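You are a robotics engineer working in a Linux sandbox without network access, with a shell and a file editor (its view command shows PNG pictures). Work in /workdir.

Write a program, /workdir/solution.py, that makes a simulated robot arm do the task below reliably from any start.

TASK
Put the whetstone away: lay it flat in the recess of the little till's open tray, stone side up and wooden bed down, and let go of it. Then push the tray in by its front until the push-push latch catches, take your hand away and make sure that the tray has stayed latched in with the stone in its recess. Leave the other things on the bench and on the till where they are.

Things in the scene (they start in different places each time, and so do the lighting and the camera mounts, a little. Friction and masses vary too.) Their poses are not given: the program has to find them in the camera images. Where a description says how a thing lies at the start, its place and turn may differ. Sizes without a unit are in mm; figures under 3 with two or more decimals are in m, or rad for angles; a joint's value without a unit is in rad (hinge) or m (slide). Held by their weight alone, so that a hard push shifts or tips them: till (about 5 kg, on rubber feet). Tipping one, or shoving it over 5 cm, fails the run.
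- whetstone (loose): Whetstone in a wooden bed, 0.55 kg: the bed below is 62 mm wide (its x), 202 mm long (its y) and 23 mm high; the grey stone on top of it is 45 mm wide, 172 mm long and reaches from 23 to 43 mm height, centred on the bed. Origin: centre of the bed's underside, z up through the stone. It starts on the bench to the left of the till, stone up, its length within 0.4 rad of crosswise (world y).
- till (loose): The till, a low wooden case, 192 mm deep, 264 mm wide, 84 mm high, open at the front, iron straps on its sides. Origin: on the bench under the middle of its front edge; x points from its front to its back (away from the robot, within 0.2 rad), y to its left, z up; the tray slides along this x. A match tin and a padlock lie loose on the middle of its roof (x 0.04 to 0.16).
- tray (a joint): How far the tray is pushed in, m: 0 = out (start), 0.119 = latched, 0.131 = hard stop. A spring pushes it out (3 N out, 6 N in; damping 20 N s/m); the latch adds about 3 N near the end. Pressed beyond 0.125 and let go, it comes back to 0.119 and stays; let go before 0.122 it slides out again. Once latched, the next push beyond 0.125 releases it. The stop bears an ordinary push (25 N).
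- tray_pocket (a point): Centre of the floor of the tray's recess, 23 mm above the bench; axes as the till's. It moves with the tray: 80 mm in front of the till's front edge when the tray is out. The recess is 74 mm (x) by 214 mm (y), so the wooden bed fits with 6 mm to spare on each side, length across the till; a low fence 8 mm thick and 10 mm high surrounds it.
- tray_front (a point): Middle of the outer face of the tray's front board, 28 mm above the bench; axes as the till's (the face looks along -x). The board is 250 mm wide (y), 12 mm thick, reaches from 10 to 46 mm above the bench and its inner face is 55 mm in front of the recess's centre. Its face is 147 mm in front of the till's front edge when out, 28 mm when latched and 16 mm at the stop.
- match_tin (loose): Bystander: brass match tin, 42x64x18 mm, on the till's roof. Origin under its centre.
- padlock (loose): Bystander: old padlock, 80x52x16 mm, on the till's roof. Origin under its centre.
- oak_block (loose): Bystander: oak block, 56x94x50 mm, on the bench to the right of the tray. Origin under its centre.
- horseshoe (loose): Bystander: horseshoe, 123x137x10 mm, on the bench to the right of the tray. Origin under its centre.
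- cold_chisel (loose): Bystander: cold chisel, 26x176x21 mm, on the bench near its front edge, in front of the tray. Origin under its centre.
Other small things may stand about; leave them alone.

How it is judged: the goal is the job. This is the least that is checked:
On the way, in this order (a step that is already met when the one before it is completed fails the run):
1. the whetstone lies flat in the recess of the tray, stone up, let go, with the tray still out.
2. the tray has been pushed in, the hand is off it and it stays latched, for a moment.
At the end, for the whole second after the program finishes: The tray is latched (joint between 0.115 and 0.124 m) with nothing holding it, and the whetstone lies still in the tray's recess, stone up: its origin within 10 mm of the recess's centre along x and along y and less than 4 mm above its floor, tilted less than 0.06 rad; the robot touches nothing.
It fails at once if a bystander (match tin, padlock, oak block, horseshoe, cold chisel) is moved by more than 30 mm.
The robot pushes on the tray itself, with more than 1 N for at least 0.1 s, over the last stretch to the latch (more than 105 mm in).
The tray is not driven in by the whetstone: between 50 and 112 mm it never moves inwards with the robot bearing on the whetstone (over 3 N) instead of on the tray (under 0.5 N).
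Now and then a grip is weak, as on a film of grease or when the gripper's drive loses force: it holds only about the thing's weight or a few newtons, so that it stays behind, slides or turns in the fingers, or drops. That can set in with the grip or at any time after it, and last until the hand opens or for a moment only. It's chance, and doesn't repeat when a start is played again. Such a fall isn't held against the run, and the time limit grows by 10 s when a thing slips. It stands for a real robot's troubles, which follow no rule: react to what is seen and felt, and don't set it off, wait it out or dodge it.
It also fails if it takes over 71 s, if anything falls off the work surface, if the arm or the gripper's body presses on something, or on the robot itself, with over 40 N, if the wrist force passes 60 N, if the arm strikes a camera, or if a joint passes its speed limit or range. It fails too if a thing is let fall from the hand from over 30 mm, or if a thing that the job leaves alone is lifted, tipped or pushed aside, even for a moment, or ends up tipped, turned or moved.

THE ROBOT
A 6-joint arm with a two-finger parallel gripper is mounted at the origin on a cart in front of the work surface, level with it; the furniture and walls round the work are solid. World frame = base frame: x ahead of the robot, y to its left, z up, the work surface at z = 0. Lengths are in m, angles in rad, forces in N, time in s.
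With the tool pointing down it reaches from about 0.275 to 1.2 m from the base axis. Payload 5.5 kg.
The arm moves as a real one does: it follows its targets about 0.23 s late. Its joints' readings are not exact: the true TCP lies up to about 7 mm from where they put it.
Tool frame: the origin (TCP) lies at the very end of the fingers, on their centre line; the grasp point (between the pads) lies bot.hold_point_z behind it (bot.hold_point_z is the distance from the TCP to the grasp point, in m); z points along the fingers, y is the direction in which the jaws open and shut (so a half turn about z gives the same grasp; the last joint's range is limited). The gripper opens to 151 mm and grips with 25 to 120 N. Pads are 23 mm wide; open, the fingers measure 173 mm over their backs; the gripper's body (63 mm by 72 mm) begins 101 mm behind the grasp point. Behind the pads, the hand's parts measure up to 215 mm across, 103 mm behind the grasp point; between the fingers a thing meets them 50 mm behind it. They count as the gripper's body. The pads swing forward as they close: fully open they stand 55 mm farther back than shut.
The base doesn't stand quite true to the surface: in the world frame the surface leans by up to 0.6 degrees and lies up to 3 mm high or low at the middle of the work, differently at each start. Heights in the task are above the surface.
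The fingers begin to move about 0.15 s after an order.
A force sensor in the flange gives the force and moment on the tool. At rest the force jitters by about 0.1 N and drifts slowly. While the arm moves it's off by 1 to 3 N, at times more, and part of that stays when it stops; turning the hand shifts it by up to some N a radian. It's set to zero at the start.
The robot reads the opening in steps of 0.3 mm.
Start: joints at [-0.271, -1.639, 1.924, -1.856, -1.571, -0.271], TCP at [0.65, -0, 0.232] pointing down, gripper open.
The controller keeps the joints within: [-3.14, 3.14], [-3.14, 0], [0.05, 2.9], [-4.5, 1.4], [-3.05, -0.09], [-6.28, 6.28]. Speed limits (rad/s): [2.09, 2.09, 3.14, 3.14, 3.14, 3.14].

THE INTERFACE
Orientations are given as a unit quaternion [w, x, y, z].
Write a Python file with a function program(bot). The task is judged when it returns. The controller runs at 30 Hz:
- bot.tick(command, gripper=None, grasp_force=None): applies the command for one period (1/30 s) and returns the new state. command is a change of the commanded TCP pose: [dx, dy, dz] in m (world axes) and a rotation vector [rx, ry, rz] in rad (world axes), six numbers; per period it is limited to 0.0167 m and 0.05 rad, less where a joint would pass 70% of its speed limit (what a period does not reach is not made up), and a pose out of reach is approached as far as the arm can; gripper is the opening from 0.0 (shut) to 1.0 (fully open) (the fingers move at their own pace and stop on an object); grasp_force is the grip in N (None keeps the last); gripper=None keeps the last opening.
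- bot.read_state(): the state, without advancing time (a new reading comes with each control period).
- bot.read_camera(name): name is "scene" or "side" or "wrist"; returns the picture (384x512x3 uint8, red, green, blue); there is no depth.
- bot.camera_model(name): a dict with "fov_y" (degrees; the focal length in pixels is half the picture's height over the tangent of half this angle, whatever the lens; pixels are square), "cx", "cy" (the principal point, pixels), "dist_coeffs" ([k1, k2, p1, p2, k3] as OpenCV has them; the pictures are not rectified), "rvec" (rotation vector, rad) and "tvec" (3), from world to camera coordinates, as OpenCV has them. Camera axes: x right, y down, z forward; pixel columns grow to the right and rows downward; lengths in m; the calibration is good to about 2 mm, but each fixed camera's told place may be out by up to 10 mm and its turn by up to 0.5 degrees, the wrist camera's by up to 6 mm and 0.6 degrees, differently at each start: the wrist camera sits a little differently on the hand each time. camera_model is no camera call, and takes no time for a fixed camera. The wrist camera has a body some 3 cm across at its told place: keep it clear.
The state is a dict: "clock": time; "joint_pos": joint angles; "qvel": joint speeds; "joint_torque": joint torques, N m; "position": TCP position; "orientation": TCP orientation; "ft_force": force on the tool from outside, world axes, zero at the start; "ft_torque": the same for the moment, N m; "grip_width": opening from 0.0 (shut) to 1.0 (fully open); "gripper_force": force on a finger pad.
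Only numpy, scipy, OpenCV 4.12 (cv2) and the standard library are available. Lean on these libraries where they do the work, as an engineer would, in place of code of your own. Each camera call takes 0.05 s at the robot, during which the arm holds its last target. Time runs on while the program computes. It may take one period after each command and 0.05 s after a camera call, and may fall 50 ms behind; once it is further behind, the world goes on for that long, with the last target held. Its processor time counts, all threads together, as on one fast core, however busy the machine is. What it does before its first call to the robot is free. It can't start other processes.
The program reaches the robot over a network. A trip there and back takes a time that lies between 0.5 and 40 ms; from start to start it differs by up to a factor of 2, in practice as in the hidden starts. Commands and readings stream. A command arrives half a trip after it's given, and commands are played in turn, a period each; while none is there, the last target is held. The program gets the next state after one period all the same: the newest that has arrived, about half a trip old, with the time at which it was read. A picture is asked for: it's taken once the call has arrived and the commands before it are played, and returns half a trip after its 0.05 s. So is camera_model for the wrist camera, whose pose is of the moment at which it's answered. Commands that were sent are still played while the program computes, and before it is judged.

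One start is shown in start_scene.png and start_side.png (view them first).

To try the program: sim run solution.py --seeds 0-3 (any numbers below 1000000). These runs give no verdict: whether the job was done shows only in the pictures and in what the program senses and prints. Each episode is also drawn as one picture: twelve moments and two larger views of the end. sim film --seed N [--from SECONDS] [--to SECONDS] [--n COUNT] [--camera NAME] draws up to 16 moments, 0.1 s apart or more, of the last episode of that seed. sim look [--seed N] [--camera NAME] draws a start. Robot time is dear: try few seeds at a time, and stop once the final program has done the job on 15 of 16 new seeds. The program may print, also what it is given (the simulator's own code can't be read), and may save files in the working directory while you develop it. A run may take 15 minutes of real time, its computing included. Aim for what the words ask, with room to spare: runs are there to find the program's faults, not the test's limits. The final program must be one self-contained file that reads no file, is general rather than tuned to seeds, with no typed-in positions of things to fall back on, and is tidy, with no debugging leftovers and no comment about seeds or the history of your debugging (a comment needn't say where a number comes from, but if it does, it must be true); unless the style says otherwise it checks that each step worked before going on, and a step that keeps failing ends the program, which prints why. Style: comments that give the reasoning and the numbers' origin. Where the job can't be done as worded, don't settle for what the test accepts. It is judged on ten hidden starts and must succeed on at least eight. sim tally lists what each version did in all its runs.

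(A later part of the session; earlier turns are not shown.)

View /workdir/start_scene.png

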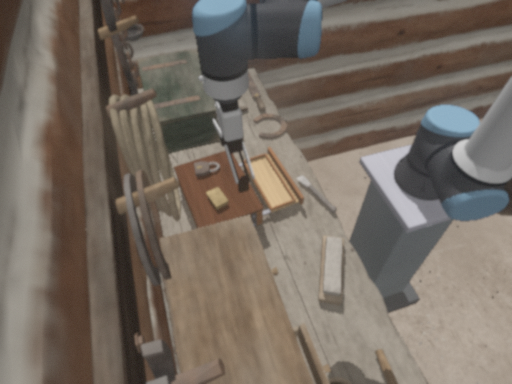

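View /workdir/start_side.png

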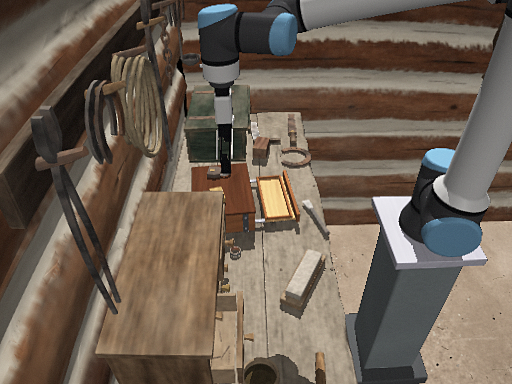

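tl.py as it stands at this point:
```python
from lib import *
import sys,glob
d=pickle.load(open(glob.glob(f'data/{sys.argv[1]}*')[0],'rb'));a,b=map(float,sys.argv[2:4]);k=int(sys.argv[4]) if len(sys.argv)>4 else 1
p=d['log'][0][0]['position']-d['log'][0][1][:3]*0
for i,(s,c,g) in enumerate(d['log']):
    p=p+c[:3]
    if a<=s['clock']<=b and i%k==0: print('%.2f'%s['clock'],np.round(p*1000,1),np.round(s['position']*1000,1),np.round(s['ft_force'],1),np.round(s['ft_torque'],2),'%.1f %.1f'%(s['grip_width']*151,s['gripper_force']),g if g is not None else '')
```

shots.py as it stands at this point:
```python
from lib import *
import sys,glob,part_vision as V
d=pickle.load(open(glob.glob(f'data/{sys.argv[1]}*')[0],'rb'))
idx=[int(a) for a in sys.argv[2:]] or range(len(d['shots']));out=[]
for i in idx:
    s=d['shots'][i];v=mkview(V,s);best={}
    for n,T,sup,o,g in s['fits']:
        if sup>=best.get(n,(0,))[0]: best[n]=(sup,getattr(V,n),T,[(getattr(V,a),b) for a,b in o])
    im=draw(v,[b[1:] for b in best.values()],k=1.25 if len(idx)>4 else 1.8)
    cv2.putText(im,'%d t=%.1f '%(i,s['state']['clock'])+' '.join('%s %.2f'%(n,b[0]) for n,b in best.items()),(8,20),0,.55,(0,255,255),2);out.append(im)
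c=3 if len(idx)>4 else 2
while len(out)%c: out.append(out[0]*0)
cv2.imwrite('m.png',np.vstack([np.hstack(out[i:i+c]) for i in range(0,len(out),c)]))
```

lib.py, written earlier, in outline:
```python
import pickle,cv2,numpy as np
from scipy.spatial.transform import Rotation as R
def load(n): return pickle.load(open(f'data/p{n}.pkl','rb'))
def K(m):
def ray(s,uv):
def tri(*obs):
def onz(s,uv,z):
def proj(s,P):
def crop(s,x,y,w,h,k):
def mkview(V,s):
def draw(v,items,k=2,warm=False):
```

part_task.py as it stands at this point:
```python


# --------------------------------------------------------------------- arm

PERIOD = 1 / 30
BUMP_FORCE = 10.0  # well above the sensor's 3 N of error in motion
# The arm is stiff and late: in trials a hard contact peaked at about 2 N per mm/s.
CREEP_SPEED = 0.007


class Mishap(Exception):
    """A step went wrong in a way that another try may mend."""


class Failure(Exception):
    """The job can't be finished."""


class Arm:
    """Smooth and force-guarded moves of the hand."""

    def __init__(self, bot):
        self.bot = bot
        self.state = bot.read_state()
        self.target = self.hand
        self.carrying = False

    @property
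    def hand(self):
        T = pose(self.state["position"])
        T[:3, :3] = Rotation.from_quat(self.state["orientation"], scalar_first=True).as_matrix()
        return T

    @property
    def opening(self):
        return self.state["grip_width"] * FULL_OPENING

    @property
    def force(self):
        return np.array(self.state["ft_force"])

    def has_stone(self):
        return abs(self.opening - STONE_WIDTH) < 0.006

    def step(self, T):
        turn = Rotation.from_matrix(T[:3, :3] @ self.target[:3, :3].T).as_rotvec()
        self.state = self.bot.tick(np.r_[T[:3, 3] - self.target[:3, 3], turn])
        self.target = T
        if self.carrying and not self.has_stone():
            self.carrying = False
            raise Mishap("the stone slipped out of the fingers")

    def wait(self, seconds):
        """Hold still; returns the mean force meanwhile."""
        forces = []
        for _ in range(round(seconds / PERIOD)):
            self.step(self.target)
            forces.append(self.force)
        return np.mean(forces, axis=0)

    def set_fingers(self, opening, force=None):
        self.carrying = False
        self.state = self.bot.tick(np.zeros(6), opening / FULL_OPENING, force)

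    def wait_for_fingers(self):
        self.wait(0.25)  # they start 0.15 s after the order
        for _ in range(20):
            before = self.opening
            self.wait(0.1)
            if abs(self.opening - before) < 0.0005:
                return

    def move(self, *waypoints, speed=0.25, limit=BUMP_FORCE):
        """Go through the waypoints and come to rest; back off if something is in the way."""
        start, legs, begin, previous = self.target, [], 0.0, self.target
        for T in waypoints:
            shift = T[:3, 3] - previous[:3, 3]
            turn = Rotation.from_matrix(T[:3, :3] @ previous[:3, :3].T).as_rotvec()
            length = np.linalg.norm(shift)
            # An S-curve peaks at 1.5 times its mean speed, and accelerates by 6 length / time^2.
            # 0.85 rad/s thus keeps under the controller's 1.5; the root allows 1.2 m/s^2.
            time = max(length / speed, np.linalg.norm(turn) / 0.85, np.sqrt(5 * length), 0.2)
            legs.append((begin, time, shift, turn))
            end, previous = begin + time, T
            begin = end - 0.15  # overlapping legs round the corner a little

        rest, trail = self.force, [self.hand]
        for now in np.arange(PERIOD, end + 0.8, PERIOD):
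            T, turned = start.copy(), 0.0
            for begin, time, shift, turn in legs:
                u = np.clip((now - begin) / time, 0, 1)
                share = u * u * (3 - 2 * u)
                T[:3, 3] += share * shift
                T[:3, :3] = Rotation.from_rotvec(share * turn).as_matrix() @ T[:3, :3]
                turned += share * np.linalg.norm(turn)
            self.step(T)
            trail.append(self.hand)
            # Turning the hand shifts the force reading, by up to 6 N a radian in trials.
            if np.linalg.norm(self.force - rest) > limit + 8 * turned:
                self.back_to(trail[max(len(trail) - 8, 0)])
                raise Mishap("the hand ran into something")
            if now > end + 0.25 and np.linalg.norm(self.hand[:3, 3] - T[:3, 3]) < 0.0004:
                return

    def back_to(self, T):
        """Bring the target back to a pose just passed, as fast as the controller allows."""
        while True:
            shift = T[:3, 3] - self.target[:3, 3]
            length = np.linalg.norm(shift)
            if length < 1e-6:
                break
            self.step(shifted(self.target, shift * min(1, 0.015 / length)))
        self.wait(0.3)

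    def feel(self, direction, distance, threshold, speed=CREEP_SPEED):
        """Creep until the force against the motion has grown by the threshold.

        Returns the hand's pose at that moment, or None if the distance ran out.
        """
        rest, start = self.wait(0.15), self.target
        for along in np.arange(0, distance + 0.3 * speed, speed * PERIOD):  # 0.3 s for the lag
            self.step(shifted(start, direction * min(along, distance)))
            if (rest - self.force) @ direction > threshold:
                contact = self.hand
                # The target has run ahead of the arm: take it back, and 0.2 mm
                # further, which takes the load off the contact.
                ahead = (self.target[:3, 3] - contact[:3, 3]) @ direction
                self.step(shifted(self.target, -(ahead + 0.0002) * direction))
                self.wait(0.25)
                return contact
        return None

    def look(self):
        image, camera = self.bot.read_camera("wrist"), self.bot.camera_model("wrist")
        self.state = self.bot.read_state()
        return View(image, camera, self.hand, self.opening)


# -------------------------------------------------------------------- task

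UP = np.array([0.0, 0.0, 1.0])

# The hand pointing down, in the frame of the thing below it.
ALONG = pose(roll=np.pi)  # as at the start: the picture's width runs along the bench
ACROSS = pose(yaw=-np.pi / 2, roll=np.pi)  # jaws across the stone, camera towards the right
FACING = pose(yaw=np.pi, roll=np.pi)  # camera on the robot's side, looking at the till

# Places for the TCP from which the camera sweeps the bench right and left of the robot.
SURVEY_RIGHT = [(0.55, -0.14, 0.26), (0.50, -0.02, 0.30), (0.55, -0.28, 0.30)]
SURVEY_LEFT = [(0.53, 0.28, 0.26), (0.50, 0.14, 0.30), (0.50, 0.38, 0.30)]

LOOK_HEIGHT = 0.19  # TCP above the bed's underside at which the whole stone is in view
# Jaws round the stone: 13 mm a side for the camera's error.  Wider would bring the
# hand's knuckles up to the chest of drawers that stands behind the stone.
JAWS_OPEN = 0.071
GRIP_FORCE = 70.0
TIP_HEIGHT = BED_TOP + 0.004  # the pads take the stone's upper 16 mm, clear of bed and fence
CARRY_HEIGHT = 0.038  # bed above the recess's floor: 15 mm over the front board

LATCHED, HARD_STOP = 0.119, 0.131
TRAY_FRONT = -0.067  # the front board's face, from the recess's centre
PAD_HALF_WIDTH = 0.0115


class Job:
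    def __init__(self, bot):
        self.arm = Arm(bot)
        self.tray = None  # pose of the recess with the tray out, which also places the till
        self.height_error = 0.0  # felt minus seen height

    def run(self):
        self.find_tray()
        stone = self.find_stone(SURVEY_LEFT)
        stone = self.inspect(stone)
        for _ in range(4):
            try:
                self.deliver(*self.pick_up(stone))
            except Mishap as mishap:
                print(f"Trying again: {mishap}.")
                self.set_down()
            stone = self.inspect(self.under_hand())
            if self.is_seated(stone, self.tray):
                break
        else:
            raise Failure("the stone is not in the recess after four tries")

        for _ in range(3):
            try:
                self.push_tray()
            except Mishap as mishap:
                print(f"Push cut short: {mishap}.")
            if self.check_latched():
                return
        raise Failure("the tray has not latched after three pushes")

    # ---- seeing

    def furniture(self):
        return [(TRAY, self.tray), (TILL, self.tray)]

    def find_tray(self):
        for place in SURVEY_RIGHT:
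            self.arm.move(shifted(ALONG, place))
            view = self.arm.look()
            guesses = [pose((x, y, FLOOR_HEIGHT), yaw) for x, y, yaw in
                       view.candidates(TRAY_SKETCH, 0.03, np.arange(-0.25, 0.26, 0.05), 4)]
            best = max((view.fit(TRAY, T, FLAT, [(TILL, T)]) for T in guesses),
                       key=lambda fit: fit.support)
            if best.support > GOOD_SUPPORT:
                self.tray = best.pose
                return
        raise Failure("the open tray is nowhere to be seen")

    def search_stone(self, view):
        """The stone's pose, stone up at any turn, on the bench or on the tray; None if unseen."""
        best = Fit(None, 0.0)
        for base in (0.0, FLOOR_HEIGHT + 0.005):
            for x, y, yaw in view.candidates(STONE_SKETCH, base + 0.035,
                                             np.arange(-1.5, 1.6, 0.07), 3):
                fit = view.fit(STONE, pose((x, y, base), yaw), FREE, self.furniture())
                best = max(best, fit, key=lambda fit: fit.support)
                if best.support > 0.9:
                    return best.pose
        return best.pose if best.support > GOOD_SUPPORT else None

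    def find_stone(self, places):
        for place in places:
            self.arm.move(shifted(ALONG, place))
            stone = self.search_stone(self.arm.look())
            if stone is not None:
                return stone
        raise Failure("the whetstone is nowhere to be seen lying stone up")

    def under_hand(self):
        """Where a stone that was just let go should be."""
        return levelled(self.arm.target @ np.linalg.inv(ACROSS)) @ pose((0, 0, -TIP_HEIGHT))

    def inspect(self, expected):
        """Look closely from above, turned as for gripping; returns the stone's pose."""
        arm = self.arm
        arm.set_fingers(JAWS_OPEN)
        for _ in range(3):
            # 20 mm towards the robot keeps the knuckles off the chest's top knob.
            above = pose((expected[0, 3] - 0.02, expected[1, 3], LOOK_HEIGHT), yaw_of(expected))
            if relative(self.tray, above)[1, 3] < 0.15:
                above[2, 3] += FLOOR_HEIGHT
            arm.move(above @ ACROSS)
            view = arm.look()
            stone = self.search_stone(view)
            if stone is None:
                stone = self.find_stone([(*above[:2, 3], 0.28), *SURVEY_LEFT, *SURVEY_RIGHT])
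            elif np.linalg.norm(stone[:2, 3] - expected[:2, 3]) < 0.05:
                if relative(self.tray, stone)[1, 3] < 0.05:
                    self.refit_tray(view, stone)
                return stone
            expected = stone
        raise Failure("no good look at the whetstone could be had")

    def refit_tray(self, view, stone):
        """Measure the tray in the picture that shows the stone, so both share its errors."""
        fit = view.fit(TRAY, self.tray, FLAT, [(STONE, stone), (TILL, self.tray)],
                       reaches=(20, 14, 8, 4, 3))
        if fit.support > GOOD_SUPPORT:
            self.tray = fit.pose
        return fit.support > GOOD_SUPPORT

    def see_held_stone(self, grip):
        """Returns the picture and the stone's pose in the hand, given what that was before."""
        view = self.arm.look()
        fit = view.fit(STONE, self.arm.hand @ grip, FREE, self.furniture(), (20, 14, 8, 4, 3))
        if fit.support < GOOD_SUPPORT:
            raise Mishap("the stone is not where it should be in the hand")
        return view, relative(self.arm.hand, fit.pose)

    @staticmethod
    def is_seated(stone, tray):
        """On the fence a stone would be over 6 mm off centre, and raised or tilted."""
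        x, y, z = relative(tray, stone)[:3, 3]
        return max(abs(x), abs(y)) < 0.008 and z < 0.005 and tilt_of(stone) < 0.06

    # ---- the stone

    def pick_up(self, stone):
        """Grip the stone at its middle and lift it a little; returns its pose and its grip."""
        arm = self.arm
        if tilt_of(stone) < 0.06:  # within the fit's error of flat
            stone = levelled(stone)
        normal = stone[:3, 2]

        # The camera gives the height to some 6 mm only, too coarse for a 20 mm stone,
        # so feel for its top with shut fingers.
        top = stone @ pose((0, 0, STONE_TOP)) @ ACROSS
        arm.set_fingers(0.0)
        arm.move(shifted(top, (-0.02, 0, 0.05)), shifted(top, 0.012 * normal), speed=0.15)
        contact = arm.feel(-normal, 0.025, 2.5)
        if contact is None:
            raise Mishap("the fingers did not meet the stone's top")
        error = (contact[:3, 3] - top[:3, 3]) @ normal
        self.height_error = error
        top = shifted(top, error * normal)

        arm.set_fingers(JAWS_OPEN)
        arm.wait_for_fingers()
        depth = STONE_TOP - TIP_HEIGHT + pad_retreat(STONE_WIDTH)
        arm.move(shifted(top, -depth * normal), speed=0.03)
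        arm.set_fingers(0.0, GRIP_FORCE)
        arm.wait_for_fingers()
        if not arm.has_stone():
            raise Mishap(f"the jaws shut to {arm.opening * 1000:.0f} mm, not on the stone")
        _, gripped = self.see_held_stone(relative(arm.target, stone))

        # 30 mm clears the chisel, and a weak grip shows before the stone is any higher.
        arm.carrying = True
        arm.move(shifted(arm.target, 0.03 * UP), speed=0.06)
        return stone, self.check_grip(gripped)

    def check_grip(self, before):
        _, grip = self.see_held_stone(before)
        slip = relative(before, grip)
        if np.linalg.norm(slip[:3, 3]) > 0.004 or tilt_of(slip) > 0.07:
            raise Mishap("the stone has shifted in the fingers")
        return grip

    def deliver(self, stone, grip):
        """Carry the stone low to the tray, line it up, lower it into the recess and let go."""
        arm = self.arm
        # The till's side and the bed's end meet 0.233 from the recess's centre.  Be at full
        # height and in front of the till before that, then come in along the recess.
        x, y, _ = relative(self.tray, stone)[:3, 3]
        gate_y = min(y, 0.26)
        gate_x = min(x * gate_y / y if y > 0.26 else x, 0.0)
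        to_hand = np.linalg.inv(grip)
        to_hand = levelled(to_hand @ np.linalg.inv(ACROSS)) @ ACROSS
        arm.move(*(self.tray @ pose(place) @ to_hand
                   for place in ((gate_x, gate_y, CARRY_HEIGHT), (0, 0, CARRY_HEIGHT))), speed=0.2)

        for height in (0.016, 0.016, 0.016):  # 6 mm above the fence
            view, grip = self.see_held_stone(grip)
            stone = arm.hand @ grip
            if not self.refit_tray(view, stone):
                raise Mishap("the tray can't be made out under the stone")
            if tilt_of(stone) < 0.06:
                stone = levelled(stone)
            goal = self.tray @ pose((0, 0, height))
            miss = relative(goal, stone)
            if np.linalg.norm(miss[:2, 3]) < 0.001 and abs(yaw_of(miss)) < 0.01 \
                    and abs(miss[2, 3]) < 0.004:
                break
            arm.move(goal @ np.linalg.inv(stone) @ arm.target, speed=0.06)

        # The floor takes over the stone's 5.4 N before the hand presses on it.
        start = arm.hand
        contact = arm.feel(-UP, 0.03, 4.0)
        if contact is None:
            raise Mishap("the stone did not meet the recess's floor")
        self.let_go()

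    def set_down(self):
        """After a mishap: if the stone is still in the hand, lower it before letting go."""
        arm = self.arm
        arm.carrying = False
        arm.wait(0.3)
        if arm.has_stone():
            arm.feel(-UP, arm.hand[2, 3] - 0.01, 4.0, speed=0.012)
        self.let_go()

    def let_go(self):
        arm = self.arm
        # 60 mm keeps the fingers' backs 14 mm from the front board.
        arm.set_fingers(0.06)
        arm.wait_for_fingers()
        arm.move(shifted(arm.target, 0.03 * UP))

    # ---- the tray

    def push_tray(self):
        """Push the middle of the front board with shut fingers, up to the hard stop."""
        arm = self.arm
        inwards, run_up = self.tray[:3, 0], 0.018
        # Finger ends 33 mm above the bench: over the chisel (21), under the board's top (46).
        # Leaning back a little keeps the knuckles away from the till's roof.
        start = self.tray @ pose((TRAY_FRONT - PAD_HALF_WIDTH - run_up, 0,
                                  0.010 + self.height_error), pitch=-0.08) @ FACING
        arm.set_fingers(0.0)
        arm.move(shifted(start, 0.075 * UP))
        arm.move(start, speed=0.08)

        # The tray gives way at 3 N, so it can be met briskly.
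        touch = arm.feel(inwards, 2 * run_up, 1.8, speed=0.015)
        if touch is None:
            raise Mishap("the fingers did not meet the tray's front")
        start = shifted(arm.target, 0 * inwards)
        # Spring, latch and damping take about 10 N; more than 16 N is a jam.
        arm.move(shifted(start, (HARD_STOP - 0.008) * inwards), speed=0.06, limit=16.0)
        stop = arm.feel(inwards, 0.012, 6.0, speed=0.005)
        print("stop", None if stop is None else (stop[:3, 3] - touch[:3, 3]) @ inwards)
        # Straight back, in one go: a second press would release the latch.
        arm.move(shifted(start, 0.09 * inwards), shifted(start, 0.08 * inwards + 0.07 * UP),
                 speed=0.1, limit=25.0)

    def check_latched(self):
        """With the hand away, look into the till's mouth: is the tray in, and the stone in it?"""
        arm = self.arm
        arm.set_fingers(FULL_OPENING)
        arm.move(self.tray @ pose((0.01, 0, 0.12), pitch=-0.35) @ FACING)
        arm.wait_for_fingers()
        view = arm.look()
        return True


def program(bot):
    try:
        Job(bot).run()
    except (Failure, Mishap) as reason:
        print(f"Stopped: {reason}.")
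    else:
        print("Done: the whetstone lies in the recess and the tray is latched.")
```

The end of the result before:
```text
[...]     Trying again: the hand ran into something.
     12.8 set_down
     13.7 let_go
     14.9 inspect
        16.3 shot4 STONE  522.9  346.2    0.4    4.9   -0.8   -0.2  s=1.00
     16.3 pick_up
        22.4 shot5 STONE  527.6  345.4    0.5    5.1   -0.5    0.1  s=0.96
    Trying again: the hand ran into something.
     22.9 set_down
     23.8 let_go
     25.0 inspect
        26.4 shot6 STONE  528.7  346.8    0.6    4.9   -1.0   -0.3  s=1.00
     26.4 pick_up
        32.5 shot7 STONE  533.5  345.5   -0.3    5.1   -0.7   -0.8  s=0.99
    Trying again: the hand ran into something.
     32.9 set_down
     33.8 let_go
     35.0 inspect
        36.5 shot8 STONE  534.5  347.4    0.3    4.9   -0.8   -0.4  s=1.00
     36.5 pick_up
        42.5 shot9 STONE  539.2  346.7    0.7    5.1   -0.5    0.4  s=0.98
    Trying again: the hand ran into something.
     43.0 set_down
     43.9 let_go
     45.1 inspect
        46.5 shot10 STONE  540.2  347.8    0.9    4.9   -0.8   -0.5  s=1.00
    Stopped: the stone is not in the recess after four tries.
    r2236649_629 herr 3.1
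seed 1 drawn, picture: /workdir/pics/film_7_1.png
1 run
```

```bash
cd /workdir; python3 tl.py r2236649 9 14 2; python3 shots.py r2236649 2 3
```

View /workdir/m.png

```text
9.00 [517.2 345.7  49.3] [517.2 345.6  50.7] [-6.2  0.7  0.5] [ 0.03  0.03 -0.11] -0.0 0.0 
9.07 [517.2 345.7  48.8] [517.2 345.6  50.3] [-6.3  1.   0.3] [ 0.02  0.04 -0.1 ] 0.0 0.0 
9.13 [517.2 345.7  48.3] [517.2 345.6  49.8] [-6.3  0.8  0.4] [ 0.02  0.02 -0.1 ] 0.0 0.0 
9.20 [517.2 345.7  47.9] [517.1 345.6  49.3] [-6.   0.9  0.5] [ 0.02  0.05 -0.09] -0.0 0.0 
9.27 [517.2 345.7  47.4] [517.2 345.6  48.9] [-5.9  1.1  0.4] [ 0.03  0.03 -0.09] -0.0 0.0 
9.33 [517.2 345.7  46.9] [517.2 345.6  48.4] [-6.1  0.9  0.6] [ 0.02  0.04 -0.09] 0.0 0.0 
9.40 [517.2 345.7  46.5] [517.1 345.6  47.9] [-6.2  0.9  0. ] [ 0.03  0.06 -0.11] 0.0 0.0 
9.47 [517.2 345.7  46. ] [517.2 345.6  47.5] [-6.   1.   0.3] [ 0.02  0.04 -0.1 ] 0.0 0.0 
9.53 [517.2 345.7  45.5] [517.2 345.6  47. ] [-6.4  0.8  0.3] [ 0.01  0.04 -0.1 ] 0.0 0.0 
9.60 [517.2 345.7  45.1] [517.2 345.6  46.6] [-7.3  0.3  7.1] [-0.25  0.54 -0.09] 0.0 3.6 
9.67 [517.2 345.7  46.8] [517.4 345.7  46.5] [-11.6  -1.5  15.7] [-0.93  2.41 -0.09] 0.0 7.7 
9.73 [517.2 345.7  46.8] [517.5 345.7  46.6] [-9.6 -0.6  9.5] [-0.58  1.52 -0.08] 0.0 4.4 
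9.80 [517.2 345.7  46.8] [517.3 345.7  46.6] [-7.4  0.3  4.1] [-0.14  0.46 -0.1 ] 0.0 1.7 
9.87 [517.2 345.7  46.8] [517.3 345.7  46.6] [-5.8  0.8  1.1] [ 0.06 -0.06 -0.11] 0.0 0.4 
9.93 [517.2 345.7  46.8] [517.3 345.7  46.7] [-5.7  1.3  0.6] [ 0.03 -0.02 -0.12] 0.0 0.1 0.4701986754966887
10.00 [517.2 345.7  46.8] [517.2 345.6  46.7] [-6.1  1.   0.3] [ 0.03  0.04 -0.1 ] 0.0 0.0 
10.07 [517.2 345.7  46.8] [517.2 345.6  46.7] [-6.1  1.1  0.1] [ 0.03  0.04 -0.09] 1.5 0.0 
10.13 [517.2 345.7  46.8] [517.2 345.7  46.7] [-6.5  0.8  0.6] [ 0.03  0.03 -0.1 ] 11.7 0.0 
10.20 [517.2 345.7  46.8] [517.2 345.7  46.8] [-6.   0.6  0.6] [ 0.01  0.05 -0.11] 22.4 0.0 
10.27 [517.2 345.7  46.8] [517.1 345.6  46.8] [-6.   1.   0.2] [ 0.02  0.03 -0.11] 32.9 0.0 
10.33 [517.2 345.7  46.8] [517.2 345.7  46.8] [-6.2  0.9  0.3] [ 0.03  0.04 -0.1 ] 43.7 0.0 
10.40 [517.2 345.7  46.8] [517.2 345.6  46.8] [-6.1  1.2  0.5] [ 0.01  0.04 -0.09] 54.4 0.0 
10.47 [517.2 345.7  46.8] [517.2 345.7  46.8] [-6.2  0.8  0.4] [ 0.    0.04 -0.1 ] 65.2 0.0 
10.53 [517.2 345.7  46.8] [517.2 345.6  46.8] [-5.9  0.6  0.1] [ 0.    0.03 -0.1 ] 71.0 0.0 
10.60 [517.2 345.7  46.8] [517.2 345.6  46.8] [-6.   0.6  0.4] [ 0.03  0.03 -0.11] 71.0 0.0 
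10.67 [517.2 345.7  46.8] [517.2 345.7  46.8] [-6.2  1.   0.6] [ 0.01  0.05 -0.1 ] 71.0 0.0 
10.73 [517.2 345.7  46.7] [517.2 345.6  46.8] [-6.1  0.8  0.5] [ 0.02  0.03 -0.11] 71.0 0.0 
10.80 [517.2 345.7  45.7] [517.2 345.6  46.8] [-6.4  0.8  0.5] [ 0.01  0.04 -0.09] 71.0 0.0 
10.87 [517.2 345.7  43.9] [517.2 345.6  46.6] [-6.5  1.   0.3] [ 0.03  0.05 -0.09] 71.0 0.0 
10.93 [517.2 345.7  41.6] [517.3 345.7  46.1] [-6.2  0.7  0.7] [ 0.02  0.04 -0.11] 71.0 0.0 
11.00 [517.2 345.7  38.8] [517.2 345.7  45. ] [-6.1  0.2  0.6] [ 0.02  0.05 -0.11] 71.0 0.0 
11.07 [517.2 345.7  35.9] [517.3 345.6  43.4] [-6.6  1.   0.9] [ 0.03  0.02 -0.1 ] 71.0 0.0 
11.13 [517.2 345.7  32.9] [517.2 345.7  41.3] [-6.2  1.   0.5] [ 0.02  0.05 -0.1 ] 71.0 0.0 
11.20 [517.2 345.7  30.1] [517.2 345.7  38.9] [-6.1  0.9  0.8] [ 0.02  0.05 -0.09] 71.0 0.0 
11.27 [517.2 345.7  27.7] [517.2 345.6  36.2] [-5.9  0.7  0.1] [ 0.02  0.04 -0.11] 71.0 0.0 
11.33 [517.2 345.7  25.9] [517.2 345.6  33.5] [-6.2  1.6  0.4] [ 0.03  0.02 -0.08] 71.0 0.0 
11.40 [517.2 345.7  24.8] [517.2 345.6  31. ] [-5.6  0.7 -0.2] [-0.01  0.02 -0.1 ] 71.0 0.0 
11.47 [517.2 345.7  24.6] [517.2 345.6  28.8] [-5.4  0.6 -0.3] [ 0.02  0.04 -0.1 ] 71.0 0.0 
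11.53 [517.2 345.7  24.6] [517.1 345.6  27.1] [-5.9  0.2  0.1] [ 0.02  0.03 -0.09] 71.0 0.0 
11.60 [517.2 345.7  24.6] [517.1 345.6  26. ] [-6.4  1.1  0.2] [ 0.02  0.03 -0.09] 71.0 0.0 
11.67 [517.2 345.7  24.6] [517.1 345.6  25.4] [-6.2  0.3 -0.2] [ 0.02  0.03 -0.11] 71.0 0.0 
11.73 [517.2 345.7  24.6] [517.2 345.6  25.1] [-6.   0.6 -0.1] [ 0.02  0.04 -0.11] 71.0 0.0 
11.80 [517.2 345.7  24.6] [517.1 345.6  24.8] [-6.2  0.6  0.1] [ 0.    0.04 -0.09] 71.0 0.0 0.0
11.87 [517.2 345.7  24.6] [517.1 345.6  24.7] [-6.2  0.8  0.1] [ 0.02  0.04 -0.09] 71.0 0.0 
11.93 [517.2 345.7  24.6] [517.2 345.6  24.7] [-6.   0.6  0.1] [ 0.03  0.03 -0.1 ] 69.5 0.0 
12.00 [517.2 345.7  24.6] [517.2 345.6  24.6] [-5.8  0.1 -0.3] [ 0.03  0.03 -0.1 ] 59.3 0.0 
12.07 [517.2 345.7  24.6] [517.  345.6  24.6] [-11.5  -0.3   3.1] [-0.17  1.96 -0.16] 48.6 1.8 
12.13 [517.2 345.7  24.6] [517.7 345.8  25.2] [-7.8  1.   8.8] [ 0.14  0.96 -0.12] 42.4 72.1 
12.20 [517.2 345.7  24.6] [517.6 345.8  25.2] [-8.3  0.4 10.2] [-0.3   1.31 -0.12] 42.4 72.1 
12.27 [517.2 345.7  24.6] [517.6 345.8  25.2] [-8.3  0.1 10.4] [-0.29  1.3  -0.12] 42.4 72.1 
12.39 [517.2 345.7  26.1] [517.6 345.8  25.2] [-7.9  0.  10.2] [-0.26  1.27 -0.13] 42.4 72.1 
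12.46 [517.2 345.7  29.9] [517.6 345.8  25.3] [-4.5  1.9  1. ] [ 0.48 -0.52 -0.1 ] 42.4 71.8 
12.53 [517.7 345.9  25.2] [517.  345.6  25.6] [-6.9  0.5 -4.8] [ 0.02  0.22 -0.12] 42.4 72.7 
12.59 [517.7 345.9  25.2] [516.9 345.5  25.8] [-5.9  1.5 -4.5] [ 0.06  0.04 -0.1 ] 42.4 72.7 
12.66 [517.7 345.9  25.2] [517.  345.7  25.6] [-6.5  0.9 -4.7] [ 0.08  0.02 -0.1 ] 42.4 72.7 
12.72 [517.7 345.9  25.2] [517.1 345.7  25.3] [-8.   0.3  0.7] [-0.18  0.7  -0.11] 42.4 73.3 
12.79 [517.7 345.9  25.2] [517.3 345.7  25.3] [-8.4  0.3  2.6] [-0.27  0.91 -0.13] 42.4 73.5 
12.86 [517.7 345.9  25.2] [517.5 345.8  25.3] [-8.9  0.   3.8] [-0.34  1.1  -0.12] 42.4 73.7 
12.93 [517.7 345.9  25.2] [517.5 345.8  25.3] [-8.8 -0.3  4.4] [-0.37  1.2  -0.12] 42.4 73.8 
12.99 [517.7 345.9  25.2] [517.5 345.8  25.3] [-8.7 -0.   4.8] [-0.39  1.24 -0.13] 42.4 73.8 
13.06 [517.7 345.9  25.2] [517.5 345.8  25.2] [-9.3 -0.3  5. ] [-0.4   1.29 -0.1 ] 42.4 73.8 
13.12 [517.7 345.9  25.2] [517.6 345.8  25.3] [-8.8  0.1  5.3] [-0.4   1.28 -0.1 ] 42.4 73.8 
13.19 [517.7 345.9  25.2] [517.5 345.8  25.2] [-9.1 -0.2  4.7] [-0.41  1.32 -0.12] 42.4 73.8 
13.26 [517.7 345.9  25.2] [517.6 345.8  25.3] [-9.2 -0.1  5.2] [-0.43  1.31 -0.13] 42.4 73.8 
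13.32 [517.7 345.9  24.4] [517.6 345.8  25.3] [-9.  -0.2  5.3] [-0.46  1.36 -0.13] 42.4 73.9 
13.39 [517.7 345.9  23.6] [517.6 345.9  25.2] [-10.5  -0.6  10. ] [-0.67  1.95 -0.14] 42.4 74.4 
13.46 [517.7 345.9  25.5] [517.9 345.9  25.2] [-12.1  -1.5  17.3] [-0.98  2.84 -0.15] 42.4 75.2 
13.53 [517.7 345.9  25.5] [517.9 346.   25.2] [-9.2 -0.1  9.1] [-0.51  1.59 -0.15] 42.4 74.3 
13.59 [517.7 345.9  25.5] [517.9 346.   25.3] [-5.7  0.9  2.5] [ 0.09  0.16 -0.12] 42.4 73.7 
13.66 [517.7 345.9  25.5] [517.8 345.9  25.3] [-5.   1.6 -0.6] [ 0.23 -0.32 -0.11] 42.4 73.2 
13.72 [517.7 345.9  25.5] [517.7 345.8  25.3] [-5.1  1.5 -1.5] [ 0.19 -0.3  -0.13] 42.4 73.1 0.3973509933774834
13.79 [517.7 345.9  25.5] [517.7 345.8  25.3] [-5.   1.5 -2. ] [ 0.15 -0.27 -0.09] 42.4 73.1 
13.86 [517.7 345.9  25.5] [517.6 345.8  25.3] [-5.8  1.3 -4.4] [ 0.1   0.06 -0.12] 44.0 35.5 
13.93 [517.7 345.9  25.5] [517.5 345.8  25.3] [-6.1  1.3  0.1] [ 0.04  0.03 -0.1 ] 54.1 0.0 
13.99 [517.7 345.9  25.5] [517.7 345.8  25.4] [-5.7  1.   0.2] [ 0.04  0.02 -0.1 ] 59.9 0.0
```

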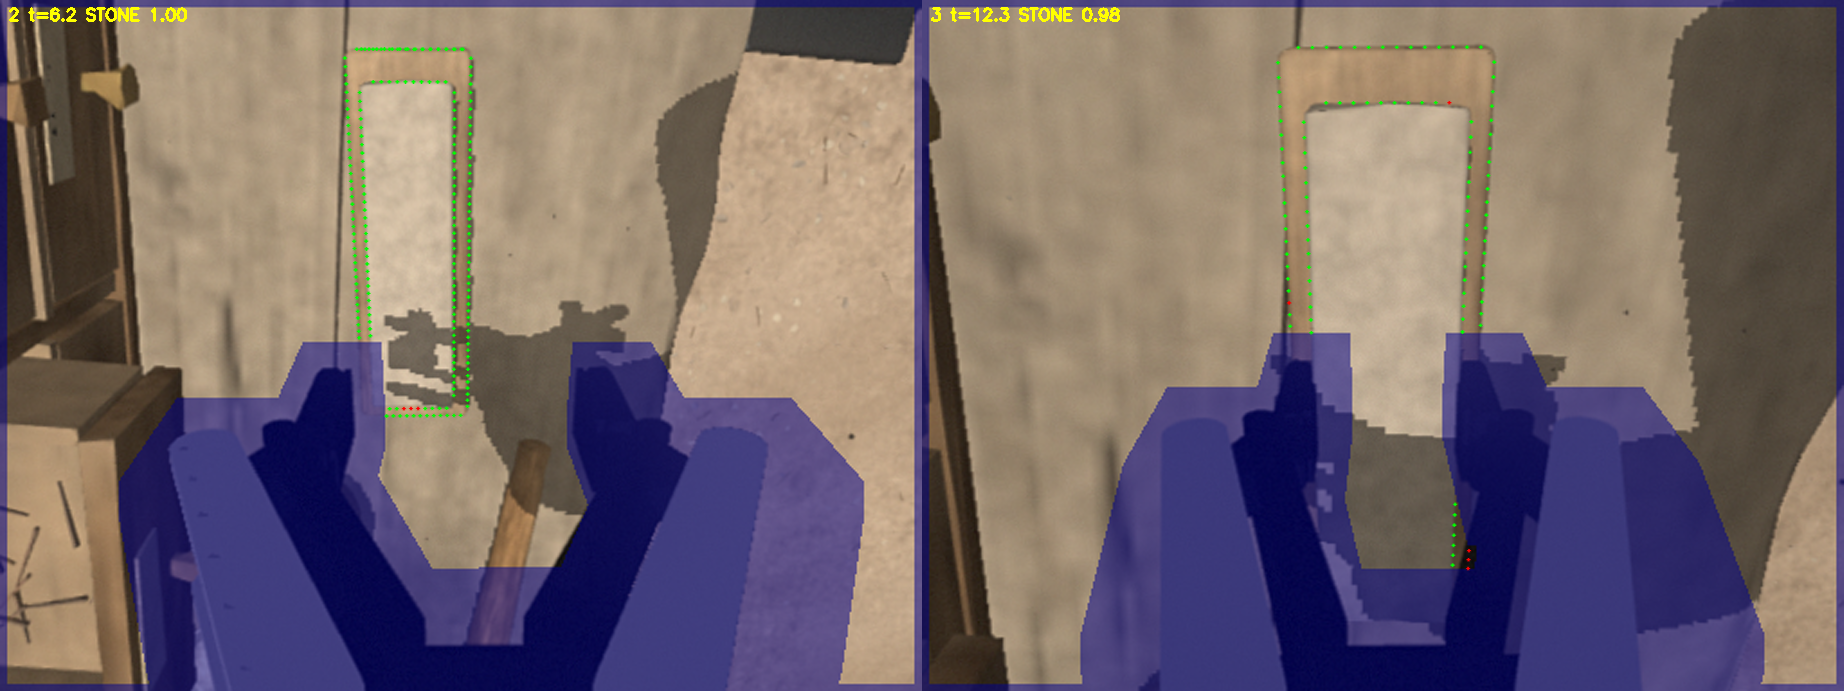

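```bash
cd /workdir; python3 - <<'E'
s=open('part_task.py').read()
def rep(a,b):
    global s
    assert s.count(a)==1,a
    s=s.replace(a,b)
rep('''        arm.carrying = True
        arm.move(shifted(arm.target, 0.03 * UP), speed=0.06)''','''        # The closing pads press the stone on the bench with some 10 N, which now turns
        # into its weight: that is no bump.
        arm.carrying = True
        arm.move(shifted(arm.target, 0.03 * UP), speed=0.06, limit=35.0)''')
rep("return abs(self.opening - STONE_WIDTH) < 0.006","# The squeezed pads make the opening read about 2.5 mm under the stone's width.\n        return abs(self.opening + 0.0025 - STONE_WIDTH) < 0.005")
open('part_task.py','w').write(s)
E
cat part_vision.py part_task.py part_dev.py > dev.py; sim run dev.py --seeds 1 | tee out.txt; python3 shots.py $(grep -o 'r[0-9]*_' out.txt)
```

View /workdir/m.png

```text
seed 1: stopped at 25.92 s: the force at the wrist passed 60 N (25.92 s, 1.12 s of it while the program computed)
  peaks (forces smoothed over 0.04 s; joint_speed as a share of its limit): {'wrist_N': 61.05, 'joint_speed': 0.43}
  printed:
         1.5 shot0 TRAY   484.2 -128.9   32.1    6.8    0.0   -0.0  s=0.97
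         3.9 shot1 STONE  506.7  346.4   -4.8    4.7    2.0    2.3  s=1.00
      3.9 inspect
         6.2 shot2 STONE  517.2  345.6    1.0    4.8   -1.0   -0.8  s=1.00
      6.2 pick_up
        12.3 shot3 STONE  522.0  344.9    1.2    4.9   -0.6    0.7  s=0.99
        13.7 shot4 STONE  521.0  344.5   29.6    5.0   -0.5    0.4  s=0.99
     13.7 deliver
        16.8 shot5 STONE  488.5 -130.3   75.1    7.0   -8.5   -4.3  s=0.90
        16.8 shot5 TRAY   487.8 -130.5   27.5    6.8    0.0   -0.0  s=1.00
        17.9 shot6 STONE  492.0 -132.2   44.0    6.9   -7.7   -3.1  s=0.83
        17.9 shot6 TRAY   487.8 -130.1   27.1    6.8    0.0   -0.0  s=0.99
    Trying again: the hand ran into something.
     18.7 set_down
     20.3 let_go
     21.6 inspect
        23.0 shot7 STONE  533.1 -125.6   -0.8    7.3   10.0    1.0  s=0.67
        24.3 shot8 STONE  501.0 -110.1   -5.0    6.7    0.5   -0.5  s=0.84
        24.3 shot8 STONE  492.0 -133.4   43.1    8.9  -12.8   -5.7  s=0.81
        24.3 shot8 TRAY   489.0 -129.0   27.6    6.9    0.0    0.0  s=0.99
     24.3 pick_up
    r2237347_629 herr 2.6
seed 1 drawn, picture: /workdir/pics/film_8_1.png
1 run
```

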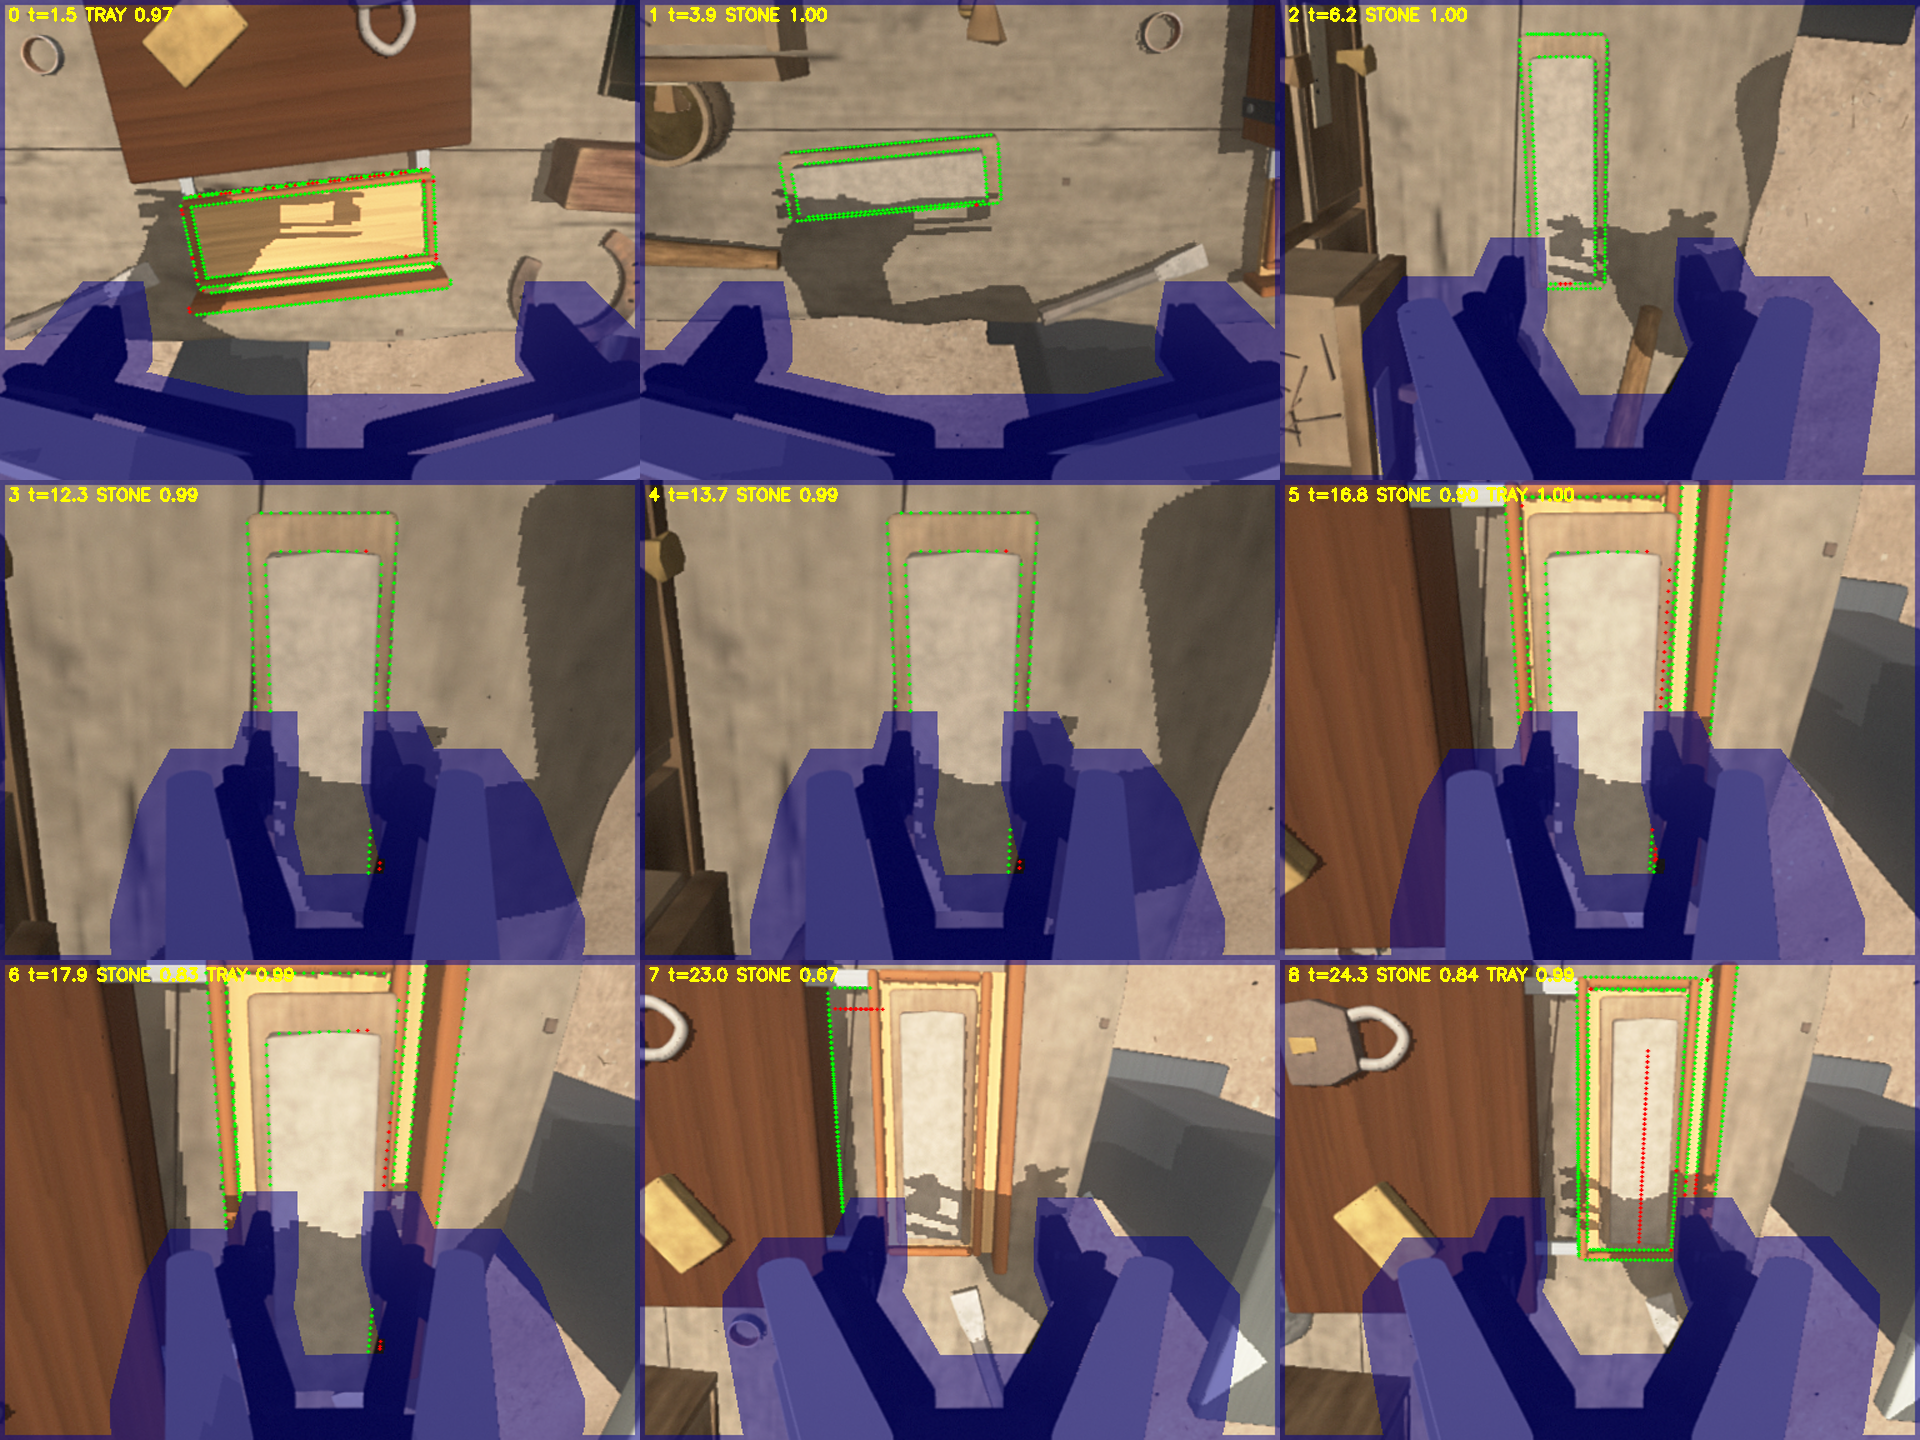

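```bash
cd /workdir; python3 -c "
from lib import *
import glob,part_vision as V
d=pickle.load(open(glob.glob('data/r2237347*')[0],'rb'))
A=[]
for i in (5,7):
    v=mkview(V,d['shots'][i]);L=np.log(cv2.GaussianBlur(v.img.astype(np.float32),(0,0),0.8)+4)
    g=lambda c,a,b:cv2.cvtColor(np.clip((c-a)/(b-a)*255,0,255).astype(np.uint8),8)
    A.append(np.hstack([cv2.resize(x[:280,150:370],None,fx=2.2,fy=2.2,interpolation=cv2.INTER_CUBIC) for x in (v.img[...,::-1],g(v.warmth,0,1.1),g(L[...,1]-L[...,2],0,.7),g(L[...,0]-L[...,1],-.05,.55))]))
    print(np.round(v.warmth[100,170:340:2],2))
cv2.imwrite('m.png',np.vstack(A))
for s in d['shots']:
    v=mkview(V,s);print(np.percentile(v.warmth[v.clear],[5,15,25,35,50]))
for s in range(4,40):
    im=cv2.imread(f'data/w{s}.png')[:230];L=np.log(cv2.GaussianBlur(im.astype(np.float32),(0,0),0.8)+4);print(s,np.percentile(L[...,2]-L[...,0],[5,15,25]).round(2),end=' ')
"
```

View /workdir/m.png

```text
[0.33 0.33 0.33 0.32 0.32 0.33 0.32 0.47 0.87 0.93 0.92 0.89 0.85 0.7  0.6  0.56 0.47 0.46 0.47 0.48 0.48 0.45 0.3  0.24 0.24 0.24 0.24 0.23 0.22 0.22 0.21
 0.21 0.21 0.21 0.21 0.21 0.22 0.22 0.22 0.22 0.21 0.21 0.21 0.21 0.21 0.2  0.21 0.21 0.21 0.21 0.21 0.21 0.22 0.22 0.21 0.21 0.21 0.21 0.22 0.23 0.23 0.23
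 0.22 0.23 0.23 0.25 0.29 0.44 0.47 0.48 0.47 0.48 0.59 0.69 0.55 0.54 0.54 0.53 0.53 0.62 0.68 0.71 0.7  0.8  0.88]
[0.32 0.33 0.33 0.33 0.33 0.33 0.33 0.36 0.75 0.89 0.89 0.84 0.64 0.5  0.46 0.46 0.51 0.48 0.48 0.42 0.22 0.19 0.2  0.19 0.19 0.18 0.18 0.18 0.18 0.18 0.18
 0.19 0.2  0.19 0.17 0.17 0.17 0.18 0.2  0.21 0.21 0.21 0.21 0.23 0.32 0.46 0.47 0.47 0.5  0.57 0.72 0.85 0.84 0.84 0.6  0.45 0.47 0.44 0.46 0.66 0.76 0.85
 0.86 0.86 0.86 0.88 0.61 0.33 0.33 0.33 0.33 0.33 0.32 0.33 0.33 0.33 0.33 0.32 0.32 0.32 0.31 0.31 0.32 0.31 0.32]
[0.2424 0.2993 0.3045 0.3095 0.3458]
[0.1728 0.2873 0.3002 0.304  0.3081]
[0.2429 0.2968 0.3028 0.3064 0.3129]
[0.2407 0.2821 0.2952 0.3012 0.3064]
[0.2406 0.2838 0.2963 0.3021 0.3072]
[0.0345 0.2052 0.2334 0.3065 0.3556]
[0.0253 0.187  0.2271 0.3057 0.3527]
[0.0206 0.0821 0.2238 0.303  0.3296]
[0.031  0.164  0.2925 0.3102 0.3516]
4 [0.23 0.24 0.24] 5 [0.26 0.27 0.28] 6 [0.21 0.22 0.22] 7 [0.21 0.22 0.23] 8 [0.32 0.33 0.34] 9 [0.22 0.24 0.24] 10 [0.26 0.27 0.28] 11 [0.22 0.24 0.24] 12 [0.17 0.19 0.2 ] 13 [0.19 0.2  0.21] 14 [0.23 0.24 0.25] 15 [0.22 0.23 0.24] 16 [0.23 0.24 0.24] 17 [0.31 0.32 0.33] 18 [0.27 0.28 0.28] 19 [0.22 0.22 0.23] 20 [0.2  0.21 0.22] 21 [0.21 0.22 0.23] 22 [0.25 0.26 0.26] 23 [0.3  0.31 0.32] 24 [0.15 0.21 0.22] 25 [0.25 0.26 0.26] 26 [0.19 0.2  0.2 ] 27 [0.19 0.21 0.22] 28 [0.11 0.18 0.18] 29 [0.25 0.26 0.27] 30 [0.17 0.18 0.19] 31 [0.25 0.27 0.27] 32 [0.17 0.18 0.19] 33 [0.19 0.19 0.2 ] 34 [0.28 0.29 0.3 ] 35 [0.27 0.28 0.28] 36 [0.28 0.29 0.29] 37 [0.21 0.21 0.21] 38 [0.22 0.22 0.23] 39 [0.25 0.25 0.26]
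```

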